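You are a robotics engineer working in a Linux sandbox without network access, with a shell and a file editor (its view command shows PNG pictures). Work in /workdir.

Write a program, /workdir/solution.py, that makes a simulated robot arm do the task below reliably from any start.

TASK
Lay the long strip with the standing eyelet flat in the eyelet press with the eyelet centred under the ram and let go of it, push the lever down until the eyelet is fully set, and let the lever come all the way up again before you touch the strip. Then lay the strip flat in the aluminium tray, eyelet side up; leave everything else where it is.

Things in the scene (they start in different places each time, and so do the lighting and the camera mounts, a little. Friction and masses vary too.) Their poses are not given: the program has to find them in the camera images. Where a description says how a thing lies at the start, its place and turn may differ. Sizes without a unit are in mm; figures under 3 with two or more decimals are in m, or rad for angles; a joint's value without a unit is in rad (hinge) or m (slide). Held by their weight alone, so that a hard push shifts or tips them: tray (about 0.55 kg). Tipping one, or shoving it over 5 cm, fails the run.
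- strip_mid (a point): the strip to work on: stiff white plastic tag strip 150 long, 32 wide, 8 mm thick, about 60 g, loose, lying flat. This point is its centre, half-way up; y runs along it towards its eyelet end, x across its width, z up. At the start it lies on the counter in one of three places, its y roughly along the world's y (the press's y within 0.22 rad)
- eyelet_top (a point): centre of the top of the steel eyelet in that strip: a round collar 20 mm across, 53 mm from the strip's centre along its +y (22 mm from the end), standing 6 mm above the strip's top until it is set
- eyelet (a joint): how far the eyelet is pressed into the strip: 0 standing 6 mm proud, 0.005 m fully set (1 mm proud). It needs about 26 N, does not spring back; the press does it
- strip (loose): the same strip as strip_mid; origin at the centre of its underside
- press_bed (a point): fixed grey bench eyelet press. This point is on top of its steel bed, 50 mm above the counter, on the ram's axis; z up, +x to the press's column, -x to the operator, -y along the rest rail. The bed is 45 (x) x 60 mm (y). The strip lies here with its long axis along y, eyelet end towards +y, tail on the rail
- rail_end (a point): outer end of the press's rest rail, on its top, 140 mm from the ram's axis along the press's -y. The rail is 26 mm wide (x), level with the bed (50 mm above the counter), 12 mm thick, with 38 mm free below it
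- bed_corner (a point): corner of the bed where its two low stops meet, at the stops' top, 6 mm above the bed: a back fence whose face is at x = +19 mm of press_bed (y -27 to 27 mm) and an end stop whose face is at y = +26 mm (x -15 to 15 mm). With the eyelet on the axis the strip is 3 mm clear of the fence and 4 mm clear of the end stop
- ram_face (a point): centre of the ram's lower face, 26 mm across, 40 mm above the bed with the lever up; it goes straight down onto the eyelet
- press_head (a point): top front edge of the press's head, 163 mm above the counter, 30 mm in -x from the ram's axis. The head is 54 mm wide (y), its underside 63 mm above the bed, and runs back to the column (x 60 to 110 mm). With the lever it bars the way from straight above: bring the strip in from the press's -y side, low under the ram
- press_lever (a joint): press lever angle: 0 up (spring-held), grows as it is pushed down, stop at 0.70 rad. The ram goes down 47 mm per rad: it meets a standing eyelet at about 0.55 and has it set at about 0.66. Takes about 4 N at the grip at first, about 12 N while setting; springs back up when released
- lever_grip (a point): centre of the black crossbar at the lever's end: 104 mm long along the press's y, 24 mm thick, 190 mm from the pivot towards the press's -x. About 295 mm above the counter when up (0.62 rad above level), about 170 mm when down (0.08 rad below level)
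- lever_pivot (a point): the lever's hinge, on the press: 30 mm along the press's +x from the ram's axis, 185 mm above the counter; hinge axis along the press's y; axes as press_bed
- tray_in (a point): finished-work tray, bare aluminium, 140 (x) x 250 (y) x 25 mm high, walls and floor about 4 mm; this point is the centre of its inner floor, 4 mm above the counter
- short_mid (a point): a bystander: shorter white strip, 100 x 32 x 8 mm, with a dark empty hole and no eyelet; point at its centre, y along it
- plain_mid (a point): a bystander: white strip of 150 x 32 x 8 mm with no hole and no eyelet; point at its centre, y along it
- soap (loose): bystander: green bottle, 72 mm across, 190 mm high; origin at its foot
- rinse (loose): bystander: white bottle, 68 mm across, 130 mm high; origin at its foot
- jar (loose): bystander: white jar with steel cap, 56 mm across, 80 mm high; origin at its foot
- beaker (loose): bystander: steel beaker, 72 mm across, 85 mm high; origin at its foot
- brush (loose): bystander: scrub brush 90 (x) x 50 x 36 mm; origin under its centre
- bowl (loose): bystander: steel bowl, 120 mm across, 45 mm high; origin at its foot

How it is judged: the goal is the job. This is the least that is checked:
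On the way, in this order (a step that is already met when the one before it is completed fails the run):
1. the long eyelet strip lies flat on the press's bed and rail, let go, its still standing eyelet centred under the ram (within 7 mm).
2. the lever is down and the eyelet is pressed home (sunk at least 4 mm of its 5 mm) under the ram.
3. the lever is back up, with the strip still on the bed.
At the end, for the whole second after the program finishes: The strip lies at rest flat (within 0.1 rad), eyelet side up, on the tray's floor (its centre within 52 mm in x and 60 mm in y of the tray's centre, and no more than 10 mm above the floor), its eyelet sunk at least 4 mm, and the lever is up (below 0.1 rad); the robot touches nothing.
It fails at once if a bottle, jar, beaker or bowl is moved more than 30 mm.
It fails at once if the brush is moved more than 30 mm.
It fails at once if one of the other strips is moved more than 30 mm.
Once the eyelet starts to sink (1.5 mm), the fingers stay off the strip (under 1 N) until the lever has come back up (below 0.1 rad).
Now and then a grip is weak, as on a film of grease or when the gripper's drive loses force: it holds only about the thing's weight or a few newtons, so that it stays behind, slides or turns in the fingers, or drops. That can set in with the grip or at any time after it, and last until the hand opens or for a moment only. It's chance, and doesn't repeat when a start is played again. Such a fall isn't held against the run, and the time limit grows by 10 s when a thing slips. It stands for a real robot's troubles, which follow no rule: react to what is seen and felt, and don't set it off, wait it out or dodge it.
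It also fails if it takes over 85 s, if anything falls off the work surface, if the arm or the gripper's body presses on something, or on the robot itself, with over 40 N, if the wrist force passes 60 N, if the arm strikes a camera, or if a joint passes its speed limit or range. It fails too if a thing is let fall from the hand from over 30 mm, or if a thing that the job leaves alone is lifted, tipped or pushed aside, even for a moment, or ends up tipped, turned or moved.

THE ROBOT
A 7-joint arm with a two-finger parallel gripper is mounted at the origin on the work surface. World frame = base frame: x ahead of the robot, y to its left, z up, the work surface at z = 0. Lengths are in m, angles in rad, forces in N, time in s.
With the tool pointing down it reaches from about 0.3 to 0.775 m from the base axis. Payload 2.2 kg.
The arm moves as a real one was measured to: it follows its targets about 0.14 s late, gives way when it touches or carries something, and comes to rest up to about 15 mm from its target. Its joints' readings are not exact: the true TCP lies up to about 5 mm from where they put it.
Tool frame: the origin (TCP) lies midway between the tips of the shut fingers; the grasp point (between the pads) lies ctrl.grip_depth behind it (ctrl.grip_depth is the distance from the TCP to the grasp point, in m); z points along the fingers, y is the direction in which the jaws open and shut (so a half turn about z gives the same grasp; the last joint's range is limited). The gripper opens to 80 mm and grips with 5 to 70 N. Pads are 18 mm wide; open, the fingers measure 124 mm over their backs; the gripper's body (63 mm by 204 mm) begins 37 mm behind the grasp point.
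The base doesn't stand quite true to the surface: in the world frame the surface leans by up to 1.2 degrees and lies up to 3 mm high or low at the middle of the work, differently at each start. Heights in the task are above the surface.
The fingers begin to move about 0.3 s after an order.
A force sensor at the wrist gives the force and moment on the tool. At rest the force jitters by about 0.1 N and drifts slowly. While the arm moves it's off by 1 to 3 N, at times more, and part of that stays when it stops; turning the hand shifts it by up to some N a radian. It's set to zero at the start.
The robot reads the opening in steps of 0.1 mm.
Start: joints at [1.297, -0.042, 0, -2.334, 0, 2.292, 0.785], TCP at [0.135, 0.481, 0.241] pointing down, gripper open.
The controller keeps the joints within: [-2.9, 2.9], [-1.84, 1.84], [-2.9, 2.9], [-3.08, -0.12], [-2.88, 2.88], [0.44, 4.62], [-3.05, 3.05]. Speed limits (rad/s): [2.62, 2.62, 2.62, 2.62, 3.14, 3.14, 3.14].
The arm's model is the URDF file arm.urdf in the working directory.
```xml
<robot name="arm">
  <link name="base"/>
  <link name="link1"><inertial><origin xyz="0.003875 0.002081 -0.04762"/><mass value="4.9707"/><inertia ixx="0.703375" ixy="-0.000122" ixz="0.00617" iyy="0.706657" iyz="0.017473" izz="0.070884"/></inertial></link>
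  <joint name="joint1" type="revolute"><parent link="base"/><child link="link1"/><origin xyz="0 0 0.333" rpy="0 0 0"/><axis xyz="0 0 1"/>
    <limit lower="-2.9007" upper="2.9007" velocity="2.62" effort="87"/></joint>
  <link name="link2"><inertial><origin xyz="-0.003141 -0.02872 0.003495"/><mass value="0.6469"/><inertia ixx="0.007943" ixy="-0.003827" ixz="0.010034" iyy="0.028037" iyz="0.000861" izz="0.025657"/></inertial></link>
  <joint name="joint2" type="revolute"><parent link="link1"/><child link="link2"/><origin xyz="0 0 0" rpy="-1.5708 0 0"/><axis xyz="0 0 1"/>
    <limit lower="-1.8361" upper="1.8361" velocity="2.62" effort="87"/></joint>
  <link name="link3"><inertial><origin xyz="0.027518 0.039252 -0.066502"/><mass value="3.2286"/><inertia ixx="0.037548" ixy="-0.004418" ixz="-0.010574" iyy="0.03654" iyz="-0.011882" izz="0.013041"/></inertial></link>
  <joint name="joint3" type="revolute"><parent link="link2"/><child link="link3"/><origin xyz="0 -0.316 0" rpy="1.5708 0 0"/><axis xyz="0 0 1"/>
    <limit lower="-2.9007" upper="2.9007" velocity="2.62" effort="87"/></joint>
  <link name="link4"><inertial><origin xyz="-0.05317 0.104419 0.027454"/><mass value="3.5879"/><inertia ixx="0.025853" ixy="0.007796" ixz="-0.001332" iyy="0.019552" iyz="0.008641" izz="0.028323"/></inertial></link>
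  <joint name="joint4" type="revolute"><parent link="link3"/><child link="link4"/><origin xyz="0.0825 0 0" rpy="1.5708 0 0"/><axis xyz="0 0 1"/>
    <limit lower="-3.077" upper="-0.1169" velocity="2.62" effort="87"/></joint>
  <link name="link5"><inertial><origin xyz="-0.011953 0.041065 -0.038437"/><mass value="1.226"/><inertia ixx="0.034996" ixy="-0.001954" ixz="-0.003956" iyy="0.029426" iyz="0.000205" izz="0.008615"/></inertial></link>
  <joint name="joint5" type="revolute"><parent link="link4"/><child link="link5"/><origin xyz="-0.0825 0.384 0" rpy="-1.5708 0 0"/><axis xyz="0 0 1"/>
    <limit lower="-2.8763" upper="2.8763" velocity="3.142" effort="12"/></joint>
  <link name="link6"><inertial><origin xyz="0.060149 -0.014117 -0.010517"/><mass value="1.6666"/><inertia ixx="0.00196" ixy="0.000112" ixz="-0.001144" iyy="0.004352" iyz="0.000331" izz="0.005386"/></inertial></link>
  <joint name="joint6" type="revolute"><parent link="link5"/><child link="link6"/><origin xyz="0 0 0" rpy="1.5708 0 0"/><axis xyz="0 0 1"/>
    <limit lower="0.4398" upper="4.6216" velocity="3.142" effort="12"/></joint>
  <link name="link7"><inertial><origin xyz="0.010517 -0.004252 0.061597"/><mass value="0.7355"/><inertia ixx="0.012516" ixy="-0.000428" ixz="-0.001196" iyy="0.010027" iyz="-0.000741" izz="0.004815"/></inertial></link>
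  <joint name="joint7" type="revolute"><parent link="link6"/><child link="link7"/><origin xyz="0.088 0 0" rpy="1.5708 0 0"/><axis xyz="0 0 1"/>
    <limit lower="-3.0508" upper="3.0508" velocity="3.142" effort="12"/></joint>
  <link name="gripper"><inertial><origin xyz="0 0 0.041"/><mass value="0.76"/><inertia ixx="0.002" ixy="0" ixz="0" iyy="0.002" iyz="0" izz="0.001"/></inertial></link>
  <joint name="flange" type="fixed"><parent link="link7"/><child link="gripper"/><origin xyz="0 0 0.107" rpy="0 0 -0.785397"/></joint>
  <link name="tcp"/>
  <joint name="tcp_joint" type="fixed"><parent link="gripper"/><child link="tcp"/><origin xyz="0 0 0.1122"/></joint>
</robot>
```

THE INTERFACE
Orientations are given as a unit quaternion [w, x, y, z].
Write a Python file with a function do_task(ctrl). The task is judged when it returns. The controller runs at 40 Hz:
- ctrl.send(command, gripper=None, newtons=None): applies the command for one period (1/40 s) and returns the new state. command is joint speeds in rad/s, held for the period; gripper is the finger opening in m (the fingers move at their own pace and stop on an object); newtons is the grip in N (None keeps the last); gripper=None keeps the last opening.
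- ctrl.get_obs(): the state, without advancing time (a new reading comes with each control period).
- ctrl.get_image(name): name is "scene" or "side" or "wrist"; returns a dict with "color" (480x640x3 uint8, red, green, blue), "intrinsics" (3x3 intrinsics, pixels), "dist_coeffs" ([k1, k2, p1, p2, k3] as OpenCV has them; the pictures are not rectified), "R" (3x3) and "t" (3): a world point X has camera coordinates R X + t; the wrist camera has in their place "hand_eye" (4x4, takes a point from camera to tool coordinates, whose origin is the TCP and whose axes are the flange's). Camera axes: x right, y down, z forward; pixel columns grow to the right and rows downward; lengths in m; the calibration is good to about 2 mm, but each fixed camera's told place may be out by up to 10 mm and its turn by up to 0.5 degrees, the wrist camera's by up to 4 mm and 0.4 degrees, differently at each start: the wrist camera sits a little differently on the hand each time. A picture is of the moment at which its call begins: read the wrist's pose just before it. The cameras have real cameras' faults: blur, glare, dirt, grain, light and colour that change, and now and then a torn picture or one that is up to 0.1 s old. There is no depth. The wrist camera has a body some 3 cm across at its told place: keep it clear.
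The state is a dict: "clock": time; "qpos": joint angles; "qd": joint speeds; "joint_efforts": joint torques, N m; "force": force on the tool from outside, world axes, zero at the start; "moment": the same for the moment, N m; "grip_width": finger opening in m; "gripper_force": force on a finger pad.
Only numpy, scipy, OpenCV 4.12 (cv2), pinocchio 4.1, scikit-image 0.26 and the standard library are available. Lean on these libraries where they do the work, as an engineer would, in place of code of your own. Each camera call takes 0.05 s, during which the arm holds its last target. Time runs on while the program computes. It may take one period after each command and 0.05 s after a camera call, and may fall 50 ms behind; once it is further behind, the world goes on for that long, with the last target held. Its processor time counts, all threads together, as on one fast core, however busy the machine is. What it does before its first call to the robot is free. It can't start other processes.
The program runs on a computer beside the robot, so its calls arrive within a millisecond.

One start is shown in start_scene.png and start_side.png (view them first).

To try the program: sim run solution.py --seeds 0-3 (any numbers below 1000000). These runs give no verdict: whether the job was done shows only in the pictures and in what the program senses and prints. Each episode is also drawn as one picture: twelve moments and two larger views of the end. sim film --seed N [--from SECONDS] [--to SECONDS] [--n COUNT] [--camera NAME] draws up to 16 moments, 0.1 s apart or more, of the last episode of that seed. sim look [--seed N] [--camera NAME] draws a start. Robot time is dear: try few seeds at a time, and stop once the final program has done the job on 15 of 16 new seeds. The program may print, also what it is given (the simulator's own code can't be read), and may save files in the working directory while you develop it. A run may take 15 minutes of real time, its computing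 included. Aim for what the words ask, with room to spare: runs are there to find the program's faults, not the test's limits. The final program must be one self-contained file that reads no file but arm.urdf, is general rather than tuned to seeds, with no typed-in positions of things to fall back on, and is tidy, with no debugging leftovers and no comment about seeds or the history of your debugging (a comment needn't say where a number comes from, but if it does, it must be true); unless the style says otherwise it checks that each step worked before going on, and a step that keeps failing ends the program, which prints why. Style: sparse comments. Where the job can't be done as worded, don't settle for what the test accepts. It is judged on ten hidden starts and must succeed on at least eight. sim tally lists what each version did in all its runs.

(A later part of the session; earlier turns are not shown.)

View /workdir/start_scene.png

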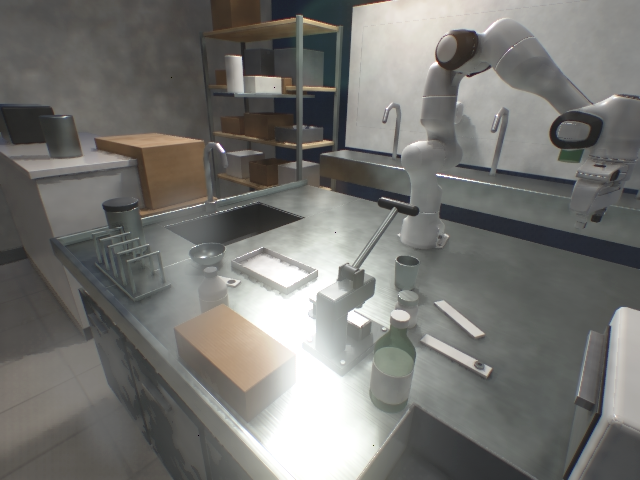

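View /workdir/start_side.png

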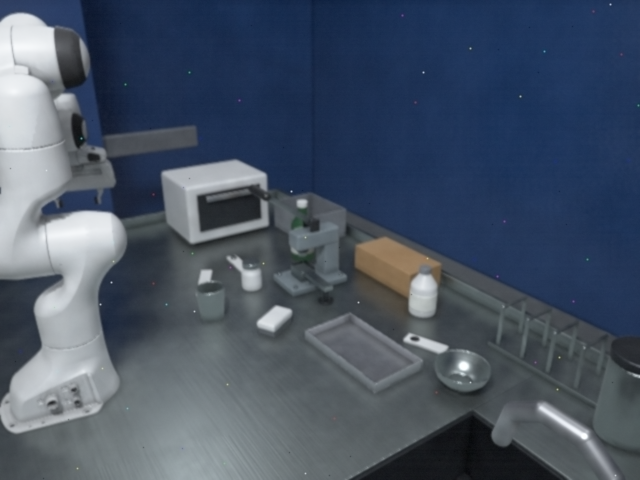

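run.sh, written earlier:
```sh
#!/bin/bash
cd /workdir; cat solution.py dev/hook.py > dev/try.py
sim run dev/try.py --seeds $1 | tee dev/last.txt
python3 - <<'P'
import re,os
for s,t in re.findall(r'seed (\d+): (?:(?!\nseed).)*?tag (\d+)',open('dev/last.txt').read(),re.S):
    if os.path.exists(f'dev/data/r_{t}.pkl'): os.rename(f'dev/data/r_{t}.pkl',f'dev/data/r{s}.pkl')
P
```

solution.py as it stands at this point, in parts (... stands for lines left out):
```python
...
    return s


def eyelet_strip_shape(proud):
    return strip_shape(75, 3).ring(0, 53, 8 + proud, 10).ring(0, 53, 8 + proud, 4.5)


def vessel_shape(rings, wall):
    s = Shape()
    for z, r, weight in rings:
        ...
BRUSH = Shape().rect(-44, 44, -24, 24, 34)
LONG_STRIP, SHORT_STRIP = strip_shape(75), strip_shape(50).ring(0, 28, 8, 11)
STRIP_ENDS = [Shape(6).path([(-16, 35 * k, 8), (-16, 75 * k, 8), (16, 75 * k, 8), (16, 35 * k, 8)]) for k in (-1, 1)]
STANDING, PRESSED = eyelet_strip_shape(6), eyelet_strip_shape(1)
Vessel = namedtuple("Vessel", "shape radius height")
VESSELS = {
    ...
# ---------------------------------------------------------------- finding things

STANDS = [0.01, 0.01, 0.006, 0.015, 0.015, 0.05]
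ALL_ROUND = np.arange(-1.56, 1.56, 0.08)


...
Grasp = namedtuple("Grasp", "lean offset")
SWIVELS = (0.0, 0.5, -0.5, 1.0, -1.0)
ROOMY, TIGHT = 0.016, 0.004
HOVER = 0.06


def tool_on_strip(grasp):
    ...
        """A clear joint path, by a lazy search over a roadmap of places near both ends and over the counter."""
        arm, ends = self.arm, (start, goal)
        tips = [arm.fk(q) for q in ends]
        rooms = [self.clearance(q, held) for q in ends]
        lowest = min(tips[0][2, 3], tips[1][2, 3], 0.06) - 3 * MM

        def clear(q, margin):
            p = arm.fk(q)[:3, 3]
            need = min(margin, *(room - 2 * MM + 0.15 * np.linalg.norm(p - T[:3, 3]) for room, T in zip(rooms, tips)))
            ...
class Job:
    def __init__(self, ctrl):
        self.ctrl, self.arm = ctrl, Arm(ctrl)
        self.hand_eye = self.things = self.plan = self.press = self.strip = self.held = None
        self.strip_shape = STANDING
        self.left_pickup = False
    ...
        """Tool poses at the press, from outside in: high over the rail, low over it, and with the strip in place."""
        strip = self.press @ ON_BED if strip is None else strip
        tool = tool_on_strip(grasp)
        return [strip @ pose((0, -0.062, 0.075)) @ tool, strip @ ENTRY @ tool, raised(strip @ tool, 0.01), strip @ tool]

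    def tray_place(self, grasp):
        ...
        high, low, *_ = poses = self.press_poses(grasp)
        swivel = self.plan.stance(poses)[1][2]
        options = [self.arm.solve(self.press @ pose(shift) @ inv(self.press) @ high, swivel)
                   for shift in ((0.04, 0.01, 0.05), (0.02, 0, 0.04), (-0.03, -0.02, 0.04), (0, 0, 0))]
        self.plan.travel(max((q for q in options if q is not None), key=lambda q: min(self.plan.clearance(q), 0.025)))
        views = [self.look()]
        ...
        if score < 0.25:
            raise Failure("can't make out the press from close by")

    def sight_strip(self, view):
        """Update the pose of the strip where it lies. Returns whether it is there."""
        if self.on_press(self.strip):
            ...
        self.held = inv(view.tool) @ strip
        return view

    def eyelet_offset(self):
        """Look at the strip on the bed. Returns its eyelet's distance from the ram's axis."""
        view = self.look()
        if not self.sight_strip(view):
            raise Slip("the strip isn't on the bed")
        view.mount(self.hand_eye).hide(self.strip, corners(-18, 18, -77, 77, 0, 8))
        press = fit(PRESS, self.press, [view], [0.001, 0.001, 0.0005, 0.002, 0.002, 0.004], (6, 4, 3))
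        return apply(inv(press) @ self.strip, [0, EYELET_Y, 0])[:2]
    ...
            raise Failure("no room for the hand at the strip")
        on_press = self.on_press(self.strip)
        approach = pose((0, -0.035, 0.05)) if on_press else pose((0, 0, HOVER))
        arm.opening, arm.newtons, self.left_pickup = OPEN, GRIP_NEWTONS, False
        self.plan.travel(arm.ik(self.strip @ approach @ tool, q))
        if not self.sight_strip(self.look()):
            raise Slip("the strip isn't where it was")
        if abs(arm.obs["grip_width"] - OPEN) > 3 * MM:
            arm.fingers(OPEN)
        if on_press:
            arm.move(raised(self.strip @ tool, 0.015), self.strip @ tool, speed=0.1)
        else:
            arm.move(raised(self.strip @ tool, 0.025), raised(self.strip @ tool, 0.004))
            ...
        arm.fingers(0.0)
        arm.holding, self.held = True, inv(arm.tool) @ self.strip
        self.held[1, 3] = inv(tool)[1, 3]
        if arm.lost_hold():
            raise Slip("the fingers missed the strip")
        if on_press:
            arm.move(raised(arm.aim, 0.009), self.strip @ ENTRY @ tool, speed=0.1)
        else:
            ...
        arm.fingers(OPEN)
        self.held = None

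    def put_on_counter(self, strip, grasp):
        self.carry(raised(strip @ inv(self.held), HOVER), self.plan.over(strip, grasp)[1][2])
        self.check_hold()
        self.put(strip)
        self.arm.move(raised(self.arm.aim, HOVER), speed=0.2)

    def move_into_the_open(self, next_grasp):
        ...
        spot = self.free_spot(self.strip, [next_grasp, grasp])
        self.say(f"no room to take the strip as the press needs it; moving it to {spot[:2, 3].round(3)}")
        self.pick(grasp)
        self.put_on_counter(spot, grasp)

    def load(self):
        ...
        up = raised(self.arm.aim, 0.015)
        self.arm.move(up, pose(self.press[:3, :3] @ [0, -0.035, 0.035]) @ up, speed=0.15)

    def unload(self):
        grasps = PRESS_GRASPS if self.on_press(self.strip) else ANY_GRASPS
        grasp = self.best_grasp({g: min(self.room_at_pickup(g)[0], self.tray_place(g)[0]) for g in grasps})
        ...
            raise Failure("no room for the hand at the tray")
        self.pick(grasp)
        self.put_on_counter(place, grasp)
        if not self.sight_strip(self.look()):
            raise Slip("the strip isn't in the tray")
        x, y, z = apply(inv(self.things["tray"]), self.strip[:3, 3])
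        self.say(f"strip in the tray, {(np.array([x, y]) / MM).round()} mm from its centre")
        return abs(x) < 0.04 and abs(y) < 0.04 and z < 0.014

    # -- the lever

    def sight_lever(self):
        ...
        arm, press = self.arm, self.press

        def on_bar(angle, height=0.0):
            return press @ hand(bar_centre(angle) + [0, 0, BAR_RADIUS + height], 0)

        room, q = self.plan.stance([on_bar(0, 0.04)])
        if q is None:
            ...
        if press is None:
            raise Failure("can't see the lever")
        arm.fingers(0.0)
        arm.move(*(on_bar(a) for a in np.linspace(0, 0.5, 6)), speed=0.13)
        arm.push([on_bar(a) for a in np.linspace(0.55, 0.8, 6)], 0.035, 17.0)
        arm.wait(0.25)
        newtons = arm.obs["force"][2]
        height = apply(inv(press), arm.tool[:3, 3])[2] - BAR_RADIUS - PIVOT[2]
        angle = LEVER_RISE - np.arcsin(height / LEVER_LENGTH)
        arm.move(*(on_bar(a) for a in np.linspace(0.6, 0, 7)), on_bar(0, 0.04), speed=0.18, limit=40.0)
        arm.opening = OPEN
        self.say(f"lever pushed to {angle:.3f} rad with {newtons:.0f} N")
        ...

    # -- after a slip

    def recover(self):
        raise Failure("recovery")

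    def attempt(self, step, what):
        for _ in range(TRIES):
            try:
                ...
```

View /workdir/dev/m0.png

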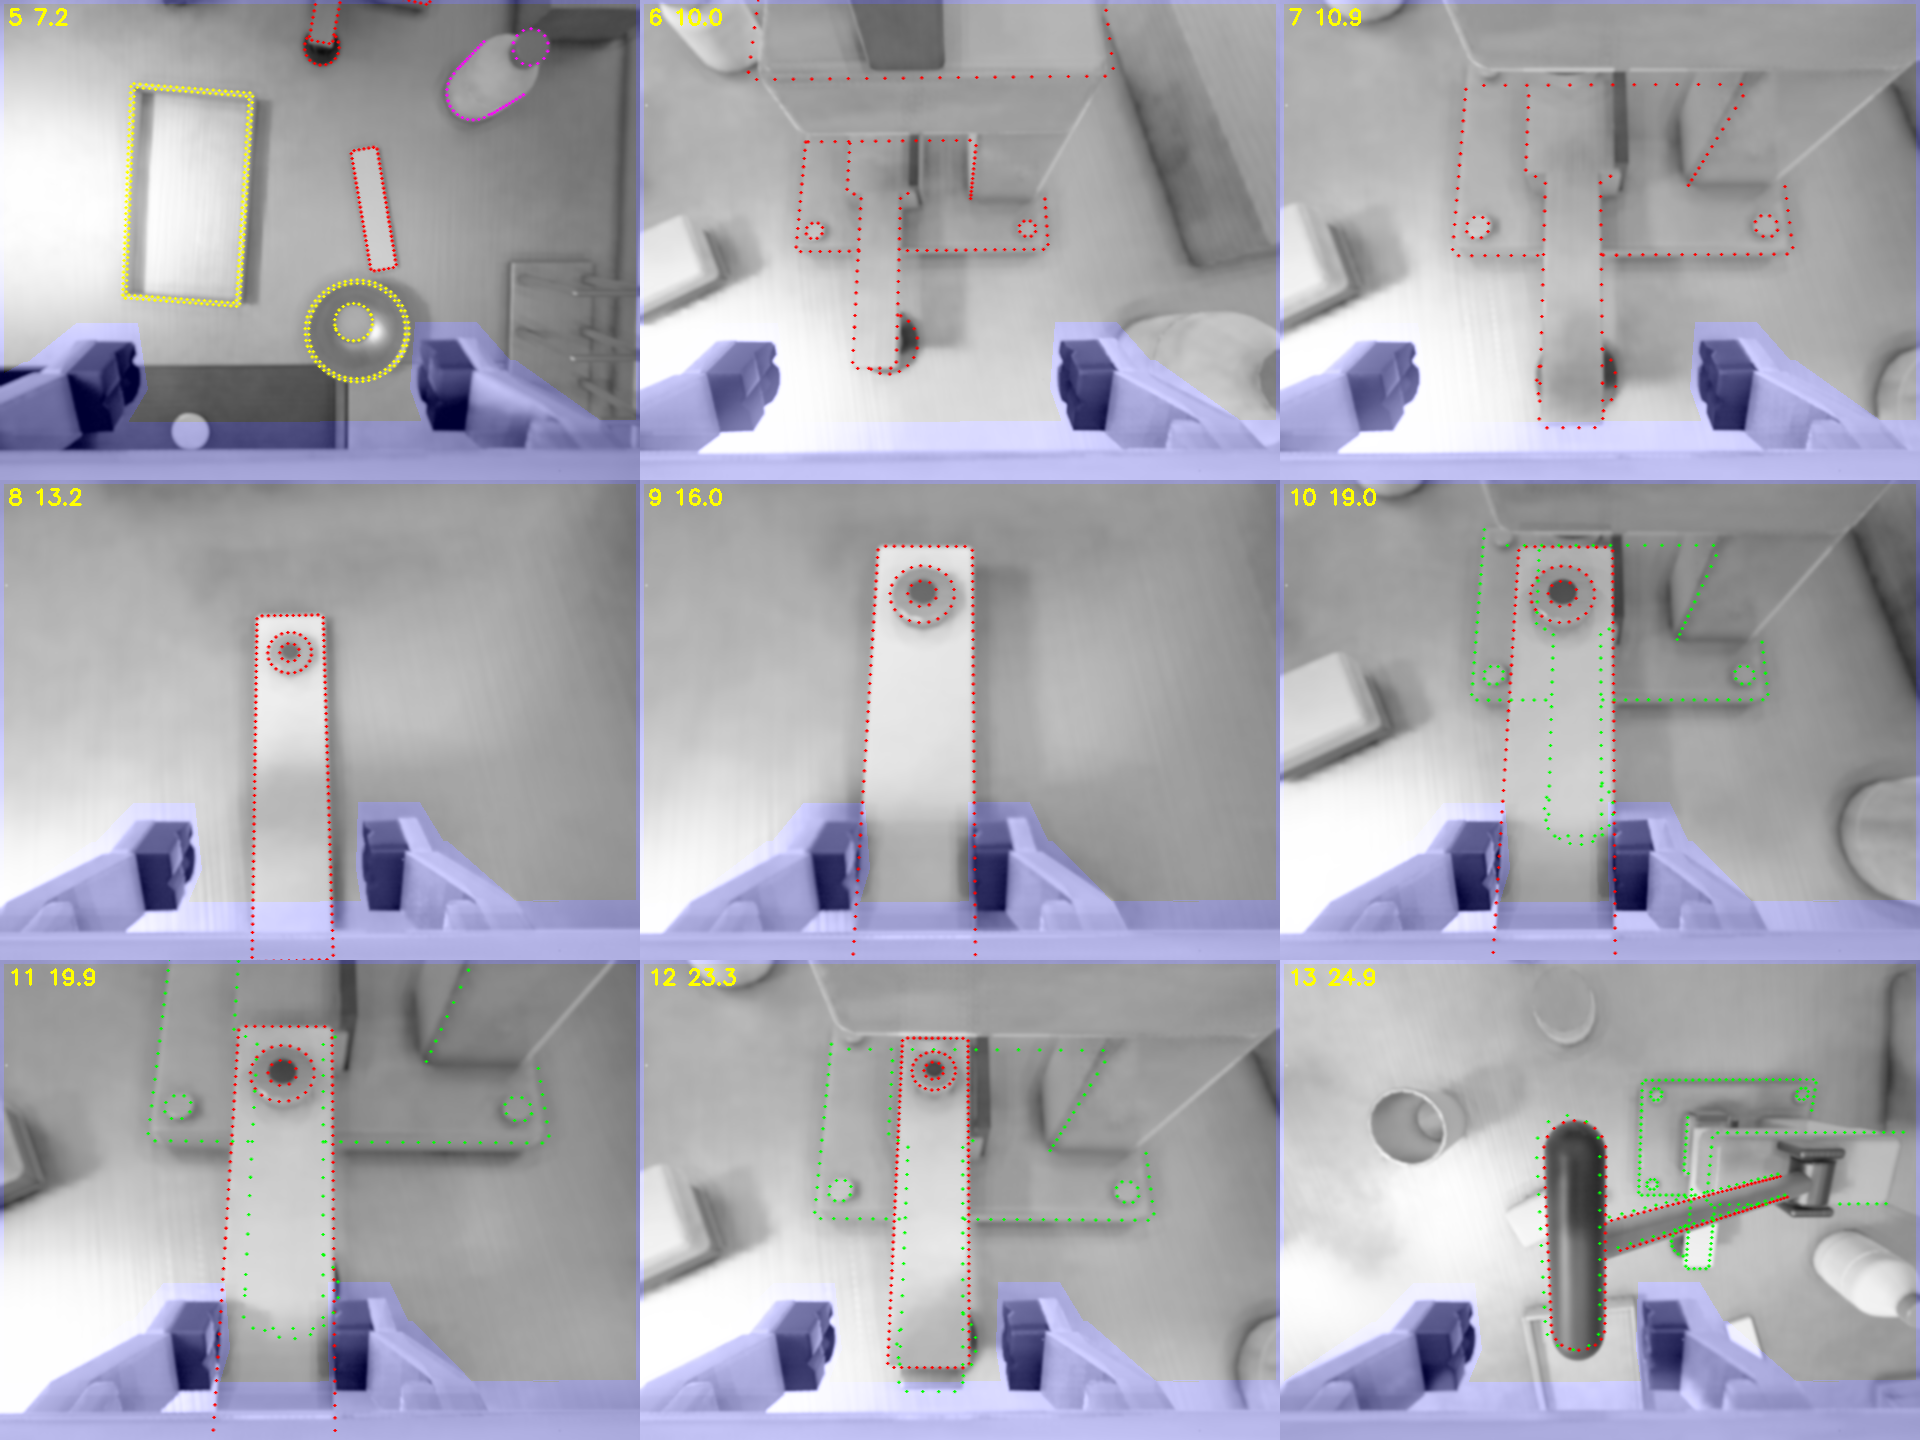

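```bash
cd /workdir; python3 - <<'E'
s=open('solution.py').read()
def rep(a,b,n=1):
    global s
    assert s.count(a)==n,(a,s.count(a))
    s=s.replace(a,b)
def between(a,b,new):
    global s
    i=s.index(a);j=s.index(b,i);s=s[:i]+new+s[j:]
rep('''            return press @ hand(bar_centre(angle) + [0, 0, BAR_RADIUS + height], 0)
''','''            roll = BAR_RADIUS * (0.33 - angle)
            return press @ hand(bar_centre(angle) + [roll, 0, BAR_RADIUS + height], 0)
''')
rep('''        arm.move(*(on_bar(a) for a in np.linspace(0, 0.5, 6)), speed=0.13)
''','''        arm.move(on_bar(-0.07), speed=0.1)
        arm.move(on_bar(0), on_bar(0.07), speed=0.025)
        arm.move(*(on_bar(a) for a in np.linspace(0.1, 0.5, 5)), speed=0.08)
''')
rep('''0.035, 17.0)''','''0.025, 17.0)''')
rep('''np.linspace(0.6, 0, 7)), on_bar(0, 0.04), speed=0.18,''','''np.linspace(0.6, 0, 7)), on_bar(-0.05), on_bar(0, 0.04), speed=0.1,''')
rep("pose((0, -0.062, 0.075)) @ tool, strip @ ENTRY","pose((0, -0.062, 0.115)) @ tool, strip @ ENTRY")
rep("((0.04, 0.01, 0.05), (0.02, 0, 0.04), (-0.03, -0.02, 0.04), (0, 0, 0))","((0.04, 0.01, 0.01), (0.02, 0, 0), (-0.03, -0.02, 0), (0, 0, 0))")
rep('''STANDING, PRESSED = eyelet_strip_shape(6), eyelet_strip_shape(1)''','''STANDING, PRESSED = (strip_shape(75, 3).ring(0, 53, z, 10).ring(0, 53, z, 4.5) for z in (14, 9))
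EYELET = {STANDING: Shape(2).ring(0, 53, 14, 10).ring(0, 53, 14, 4.5), PRESSED: Shape(2).ring(0, 53, 9, 10).ring(0, 53, 9, 4.5)}''')
between('def eyelet_strip_shape','def vessel_shape','')
rep('''        rooms = [self.clearance(q, held) for q in ends]
''','''        rooms = [self.clearance(q, held) for q in ends]
        if self.clearance(goal) < -3 * MM:
            raise Failure("no room for the arm where it has to go")
''')
between('    def sight_strip','    def eyelet_offset','''    def match_strip(self, view, expected, spread, *rounds):
        """The strip's pose near expected, or None. Each round is a list of guesses, tried if the last one fell short."""
        for guesses in rounds:
            score, strip = ranked(self.strip_shape, [expected @ T for T in guesses], [view], spread, (12, 7, 4, 3), expected)[0]
            if score > 0.3 and support(EYELET[self.strip_shape], strip, [view]) > 0.25:
                return strip
        return None

    def sight_strip(self, view):
        """Update the pose of the strip where it lies. Raises Slip if it isn't there."""
        if self.on_press(self.strip):
            view.hide(self.press, corners(-28, 110, -25, 27, 114, 163))
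        near = [pose((x * MM, y * MM, 0)) for x in (0, -5, 5) for y in (0, -5, 5, -10, 10)]
        wide = [pose((x * MM, y * MM, 0), yaw) for x in (0, -9, 9) for y in range(-32, 33, 8) for yaw in (0, -0.12, 0.12)]
        strip = self.match_strip(view, self.strip, [0.008, 0.012, 0.002, 0.005, 0.005, 0.08], near, wide)
        if strip is None:
            raise Slip("the strip isn't where it should be")
        self.strip = strip

    def check_hold(self):
        """Update the strip's pose in the hand. Raises Slip if it has gone, turned or slid."""
        view = self.look()
        expected = view.tool @ self.held
        guesses = [pose((0, y * MM, 0), pitch=pitch) for y in (0, -4, 4) for pitch in (0, -0.04, -0.08)]
        strip = self.match_strip(view, expected, [0.001, 0.003, 0.0007, 0.02, 0.003, 0.01], guesses)
        if strip is None or self.arm.lost_hold() or np.any(np.abs(pin.log6(inv(expected) @ strip).vector[[1, 3]]) > [0.006, 0.05]):
            raise Slip("the strip has moved in the fingers")
        self.held = inv(view.tool) @ strip

''')
rep('''        if not self.sight_strip(view):
            raise Slip("the strip isn't on the bed")
''','''        self.sight_strip(view)
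''')
rep('''        if not self.sight_strip(self.look()):
            raise Slip("the strip isn't where it was")
''','''        self.sight_strip(self.look())
''')
between('''        if on_press:
            arm.move(raised(self.strip @ tool, 0.015)''','''        if arm.lost_hold():''','''        arm.move(raised(self.strip @ tool, 0.02), raised(self.strip @ tool, 0.005), speed=0.1)
        contact = None if on_press else arm.touch_down(0.013)
        if contact is not None:
            self.strip = raised(self.strip, contact[2, 3] + MM - (self.strip @ tool)[2, 3])
        arm.move(self.strip @ tool, speed=0.03)
        arm.fingers(0.0)
        arm.holding, self.held = True, inv(arm.tool) @ self.strip
        self.held[1, 3] = inv(tool)[1, 3]
''')
rep('''    def put_on_counter(self, strip, grasp):
        self.carry(raised(strip @ inv(self.held), HOVER), self.plan.over(strip, grasp)[1][2])
        self.check_hold()
        self.put(strip)
''','''    def carry_and_put(self, strip, height):
        self.carry(raised(strip @ inv(self.held), height), self.plan.over(strip, self.grasp)[1][2])
        self.check_hold()
        self.put(strip, [raised(strip @ inv(self.held), 0.03)])
''')
rep("self.put_on_counter(spot, grasp)","self.carry_and_put(spot, HOVER)")
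rep("arm.opening, arm.newtons, self.left_pickup = OPEN, GRIP_NEWTONS, False","arm.opening, arm.newtons, self.grasp, self.left_pickup = OPEN, GRIP_NEWTONS, grasp, False")
rep("self.strip = self.held = None","self.strip = self.held = self.grasp = None")
between('    def unload(self):','    # -- the lever','''    def in_tray(self):
        strip = inv(self.things["tray"]) @ self.strip
        return np.all(np.abs(strip[:3, 3]) < [0.04, 0.04, 0.014]) and strip[2, 2] > 0.998

    def unload(self):
        if not self.in_tray():
            grasps = PRESS_GRASPS if self.on_press(self.strip) else ANY_GRASPS
            grasp = self.best_grasp({g: min(self.room_at_pickup(g)[0], self.tray_place(g)[0]) for g in grasps})
            room, _, place = self.tray_place(grasp)
            if room < TIGHT:
                raise Failure("no room for the hand at the tray")
            self.pick(grasp)
            self.carry_and_put(place, HANG)
        self.sight_strip(self.look())
        offset = apply(inv(self.things["tray"]), self.strip[:3, 3])[:2]
        self.say(f"strip at {(offset / MM).round()} mm from the tray's centre")
        return self.in_tray()

''')
rep("HOVER = 0.06\n","HOVER, HANG = 0.06, 0.14\n")
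between('    def recover(self):','    def attempt','''    def set_down(self):
        """Lay down a strip that may hang at any angle, drawing the hand back so that it turns flat in a light grip."""
        arm, self.held = self.arm, inv(tool_on_strip(self.grasp))
        arm.holding = False
        if not self.left_pickup:
            arm.newtons = 10
            self.put(self.strip @ pose((0, -0.015 if self.on_press(self.strip) else 0, 0)), speed=0.05)
            return
        spot = self.free_spot(arm.aim, [self.grasp]) if self.strip_shape is STANDING else self.tray_place(self.grasp)[2]
        length = STRIP_HALF + self.grasp.offset - 0.005
        arc = [spot @ pose((0, length * (1 - np.cos(a)), length * np.sin(a))) @ inv(self.held) for a in np.linspace(1.4, 0.2, 7)]
        room, q = self.plan.stance([raised(arc[0], 0.03), *arc[::2]])
        if room < 0:
            raise Failure("no room to lay the strip down")
        self.plan.travel(q, self.held)
        arm.newtons = 10
        self.put(spot, arc, 0.08)

    def search(self):
        """Look for a dropped strip from the survey's viewpoints, the nearest first."""
        here, views = self.arm.aim, []
        for p, lean in sorted(SURVEY, key=lambda view: apart(pose(view[0]), here)):
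            self.plan.travel(self.arm.solve(hand(p, lean)))
            views.append(self.look())
            maps = EdgeMaps(views)
            hide_press(maps, self.things["press"])
            for name, half in (("plain strip", 78), ("short strip", 53)):
                views[-1].hide(self.things[name], corners(-19, 19, -half, half, 0, 8))
            for spread in (STANDS, TILTED) if len(views) > 1 else ():
                strips = long_strips(maps, (0.0, 0.02, BED), spread)
                if strips and strips[0][0] > 1.5:
                    self.strip = strips[0][1]
                    self.say(f"found the strip at {self.strip[:3, 3].round(3)}")
                    self.plan.travel(self.room_to_look())
                    return
        raise Failure("can't find the strip lying eyelet side up")

    def room_to_look(self):
        return self.arm.q

    def recover(self):
        arm = self.arm
        gripped = self.held is not None
        if gripped and arm.obs["grip_width"] > 0.004:
            self.set_down()
            self.left_pickup = False
        arm.fingers(OPEN)
        self.held = None
        if gripped and not self.left_pickup:
            self.leave_press() if self.on_press(self.strip) else arm.move(raised(arm.aim, 0.04))
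        else:
            self.search()

''')
rep('''ALL_ROUND = ''','''TILTED = [0.01, 0.01, 0.015, 0.2, 0.1, 0.05]
ALL_ROUND = ''')
between('''                    self.plan.travel(self.room_to_look())''','''    def recover''','''                    return
        raise Failure("can't find the strip lying eyelet side up")

''')
open('solution.py','w').write(s)
E
dev/run.sh 0-3
```

```text
seed 0: ran (41.98 s, 2.23 s of it while the program computed)
  peaks (forces smoothed over 0.04 s; joint_speed as a share of its limit): {'wrist_N': 9.87, 'joint_speed': 0.54}
  printed:
      7.3 s  found the press at [0.607 0.129], the strip at [ 0.57  -0.198] and the tray at [ 0.349 -0.241]
            fit PRESS [6] 0.37 [ 1.9  1.7 -0.3 -1.4 -2.9  6. ]
            fit PRESS [6, 7] 0.44 [ 0.2  0.1 -0.4 -1.1 -0.3  5.1]
     11.3 s  pick Grasp(lean=0.18, offset=0.062) room 26
            fit STANDING [8] 0.62 [ 1.8  3.5  3.5 -0.2 -0.   3.8]
            fit STANDING [9] 0.35 [-0.9  0.7 -0.1 -1.  -0.2  7.1]
     16.2 s  the strip has moved in the fingers
     19.3 s  pick Grasp(lean=0.18, offset=0.062) room 32
            fit STANDING [10] 0.62 [-0.5  0.2 -0.9  0.2 -0.1 -0.7]
            fit STANDING [11] 0.43 [ 0.1 -0.5 -0.8 11.6 -0.2 -1.3]
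     23.2 s  the strip has moved in the fingers
     26.2 s  pick Grasp(lean=0.18, offset=0.062) room 37
            fit STANDING [12] 0.33 [ -10.2   -0.1   -0.8    0.1    0.  -101.7]
            fit STANDING [12] 0.61 [-15.7  -2.2  -6.2   0.5  -0.5 -99.7]
            fit STANDING [13] 0.41 [-0.1 -0.3 -0.7 13.5 -0.1  2. ]
     30.5 s  the strip has moved in the fingers
     33.7 s  pick Grasp(lean=0.18, offset=0.062) room 22
            fit STANDING [14] 0.62 [-0.3 -0.3 -0.3  0.1  0.  -3.4]
            fit STANDING [15] 0.39 [ 0.  -0.3 -0.6 14.8 -0.1 -0. ]
     37.6 s  the strip has moved in the fingers
     40.7 s  stopped: couldn't centre the strip in the press in 4 tries
    Traceback (most recent call last):
      File "/workdir/dev/try.py", line 1168, in do_task
        job.run()
        ~~~~~~~^^
      File "/workdir/dev/try.py", line 1125, in run
        self.attempt(self.load, "centre the strip in the press")
        ~~~~~~~~~~~~^^^^^^^^^^^^^^^^^^^^^^^^^^^^^^^^^^^^^^^^^^^^
      File "/workdir/dev/try.py", line 1121, in attempt
        raise Failure(f"couldn't {what} in {TRIES} tries")
    program.Failure: couldn't centre the strip in the press in 4 tries
    
    tag 78693 steps 36.9
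seed 1: ran (52.07 s, 2.72 s of it while the program computed)
  peaks (forces smoothed over 0.04 s; joint_speed as a share of its limit): {'wrist_N': 25.75, 'joint_speed': 0.54}
  printed:
      7.3 s  found the press at [0.55  0.123], the strip at [0.518 0.349] and the tray at [ 0.483 -0.213]
            fit PRESS [6] 0.37 [ 1.5  2.2 -0.5 -5.7 -4.3  4.2]
            fit PRESS [6, 7] 0.46 [ 0.8 -1.   0.3 -9.5 -9.8  2.9]
     11.2 s  no room to take the strip as the press needs it; moving it to [0.52 0.4 ]
     11.2 s  pick Grasp(lean=0.2, offset=0.0) room 31
            fit STANDING [8] 0.56 [1.  4.  1.3 0.4 0.2 3.6]
            fit STANDING [9] 0.37 [ -0.3  -0.1  -0.4 -22.8   0.   -0.2]
     16.4 s    picked w=31.5
            fit STANDING [10] 0.39 [ -0.3   0.2  -0.2 -10.9  -0.   -0.1]
     19.9 s  pick Grasp(lean=0.55, offset=0.022) room 24
            fit STANDING [11] 0.61 [-0.3  1.6 -2.9 -0.5 -0.1  0.3]
            fit STANDING [12] 0.49 [ -0.2  -0.5  -0.3 -26.7  -0.1  -8.8]
     24.1 s    picked w=31.2
            fit STANDING [13] 0.5 [  0.    0.8  -0.3 -12.9   0.1   0.6]
            fit STANDING [14] 0.48 [ 0.1  0.1 -0.2 -1.4  0.1  0.9]
            fit STANDING [15] 0.59 [-0.4 -0.9 -1.6  0.4 -0.3  1.8]
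     31.0 s  strip on the bed, eyelet [-0.8 -1.7] mm from the ram's axis
            fit LEVER [16] 0.55 [ 2.3 -6.1 -2.2  0.   0.   0.5]
     40.6 s  lever pushed to 0.651 rad with 24 N
            fit LEVER [17] 0.54 [ 2.2 -5.8 -2.2  0.   0.   0.9]
     40.9 s  pick Grasp(lean=0.45, offset=0.04) room 19
            fit PRESSED [18] 0.59 [ 0.1 -0.4 -0.2  1.7 -0.3  0.4]
            fit PRESSED [19] 0.53 [ 0.2  1.2 -0.5 -8.6 -0.1 -4.1]
     45.8 s    picked w=31.5
            fit PRESSED [20] 0.57 [ 0.1 -0.  -0.1 -3.1 -0.   1.1]
            fit PRESSED [21] 0.56 [-1.5 -0.6 -3.   0.5  0.  -9.8]
     50.7 s  strip at [-1. -0.] mm from the tray's centre
     50.7 s  done
    tag 8924 steps 45.9
seed 2: ran (43.67 s, 3.04 s of it while the program computed)
  peaks (forces smoothed over 0.04 s; joint_speed as a share of its limit): {'wrist_N': 6.17, 'joint_speed': 0.57}
  printed:
      7.3 s  found the press at [0.631 0.089], the strip at [0.63  0.281] and the tray at [ 0.365 -0.358]
            fit PRESS [6] 0.3 [ 0.8  2.2  0.9 -2.2  1.3 12.3]
            fit PRESS [6, 7] 0.37 [-0.1  0.2 -1.2 -2.2 -6.1 -1.8]
     11.2 s  no room to take the strip as the press needs it; moving it to [0.595 0.375]
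     11.2 s  pick Grasp(lean=-0.2, offset=-0.04) room 20
            fit STANDING [8] 0.57 [ 0.7  1.3  2.5  0.1 -0.  15.2]
            fit STANDING [9] 0.29 [  0.    3.6  -0.3 -14.2  -0.1   3. ]
     16.9 s  the strip has moved in the fingers
     20.1 s  no room to take the strip as the press needs it; moving it to [0.395 0.325]
     20.1 s  pick Grasp(lean=-0.4, offset=-0.02) room 16
            fit STANDING [10] 0.58 [ 0.  -0.3 -0.7  0.7 -0.2 -6.7]
            fit STANDING [11] 0.34 [ 0.1  4.4 -0.3 -4.3 -0.1  4. ]
     24.4 s  the strip has moved in the fingers
     27.6 s  no room to take the strip as the press needs it; moving it to [0.595 0.375]
     27.6 s  pick Grasp(lean=-0.2, offset=-0.04) room 22
            fit STANDING [12] 0.6 [-0.3  0.8 -0.8 -0.  -0.3 -4.2]
            fit STANDING [13] 0.3 [  0.1   3.2  -0.4 -15.5  -0.1   3. ]
     31.7 s  the strip has moved in the fingers
     34.9 s  no room to take the strip as the press needs it; moving it to [0.395 0.325]
     34.9 s  pick Grasp(lean=-0.4, offset=-0.02) room 16
            fit STANDING [14] 0.58 [-0.  -0.4 -0.2 -1.4 -0.4 -7.3]
            fit STANDING [15] 0.35 [ 0.1  4.3 -0.3 -4.2 -0.1  4.1]
     39.2 s  the strip has moved in the fingers
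     42.4 s  stopped: couldn't centre the strip in the press in 4 tries
    Traceback (most recent call last):
      File "/workdir/dev/try.py", line 1168, in do_task
        job.run()
        ~~~~~~~^^
      File "/workdir/dev/try.py", line 1125, in run
        self.attempt(self.load, "centre the strip in the press")
        ~~~~~~~~~~~~^^^^^^^^^^^^^^^^^^^^^^^^^^^^^^^^^^^^^^^^^^^^
      File "/workdir/dev/try.py", line 1121, in attempt
        raise Failure(f"couldn't {what} in {TRIES} tries")
    program.Failure: couldn't centre the strip in the press in 4 tries
    
    tag 58398 steps 37.7
seed 3: ran (54.69 s, 3.47 s of it while the program computed)
  peaks (forces smoothed over 0.04 s; joint_speed as a share of its limit): {'wrist_N': 26.97, 'joint_speed': 0.68}
  printed:
      7.3 s  found the press at [0.661 0.078], the strip at [0.461 0.189] and the tray at [ 0.523 -0.363]
            fit PRESS [6] 0.39 [ 0.2  1.1  3.1 -2.1 -4.  21.6]
            fit PRESS [6, 7] 0.45 [ 0.4  0.1 -1.3 -3.9 -3.   2.2]
     11.2 s  no room to take the strip as the press needs it; moving it to [0.42  0.275]
     11.2 s  pick Grasp(lean=0.2, offset=0.0) room 29
            fit STANDING [8] 0.63 [-1.5  4.7 -2.2 -0.8 -0.1 12.9]
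            fit STANDING [9] 0.49 [ -0.1   0.4  -0.7 -19.7  -0.1   2.6]
     17.1 s    picked w=31.5
            fit STANDING [10] 0.53 [ 0.   0.1 -0.3 -0.2 -0.  -0.1]
     21.0 s  pick Grasp(lean=0.55, offset=0.022) room 27
            fit STANDING [11] 0.64 [-0.5  0.7 -0.8  0.2  0.  -1.9]
            fit STANDING [12] 0.55 [ -0.1   0.2  -0.6 -13.5  -0.2   0.8]
     25.5 s    picked w=31.2
            fit STANDING [13] 0.59 [ 0.1  0.7 -0.6 -6.6 -0.2  2.6]
            fit STANDING [14] 0.58 [-0.1 -0.1 -0.2  3.1 -0.2  0.9]
            fit STANDING [15] 0.58 [-0.5 -1.1 -0.   0.6 -0.1 -3.4]
     32.8 s  strip on the bed, eyelet [-1.  -2.6] mm from the ram's axis
            fit LEVER [16] 0.5 [-0.5 -4.8  1.7  0.   0.  -0.9]
     42.6 s  lever pushed to 0.675 rad with 24 N
            fit LEVER [17] 0.49 [-0.4 -4.6  2.8  0.  -0.  -0.4]
     42.8 s  pick Grasp(lean=0.35, offset=0.042) room 15
            fit PRESSED [18] 0.59 [ 0.  -0.5 -0.1  0.7 -0.1 -1.7]
            fit PRESSED [19] 0.55 [ 0.3  1.4 -0.5  0.8 -0.1 -5.5]
     48.0 s    picked w=31.5
            fit PRESSED [20] 0.37 [ 0.3  0.1 -0.4 -3.9 -0.1  4. ]
            fit PRESSED [21] 0.55 [ 4.  -1.1  0.1  0.8  0.  12.5]
     53.3 s  strip at [ 4. 19.] mm from the tray's centre
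     53.3 s  done
    tag 31611 steps 47.7
seed 0 drawn, picture: /workdir/pics/film_22_0.png
seed 1 drawn, picture: /workdir/pics/film_22_1.png
seed 2 drawn, picture: /workdir/pics/film_22_2.png
seed 3 drawn, picture: /workdir/pics/film_22_3.png
4 run
```

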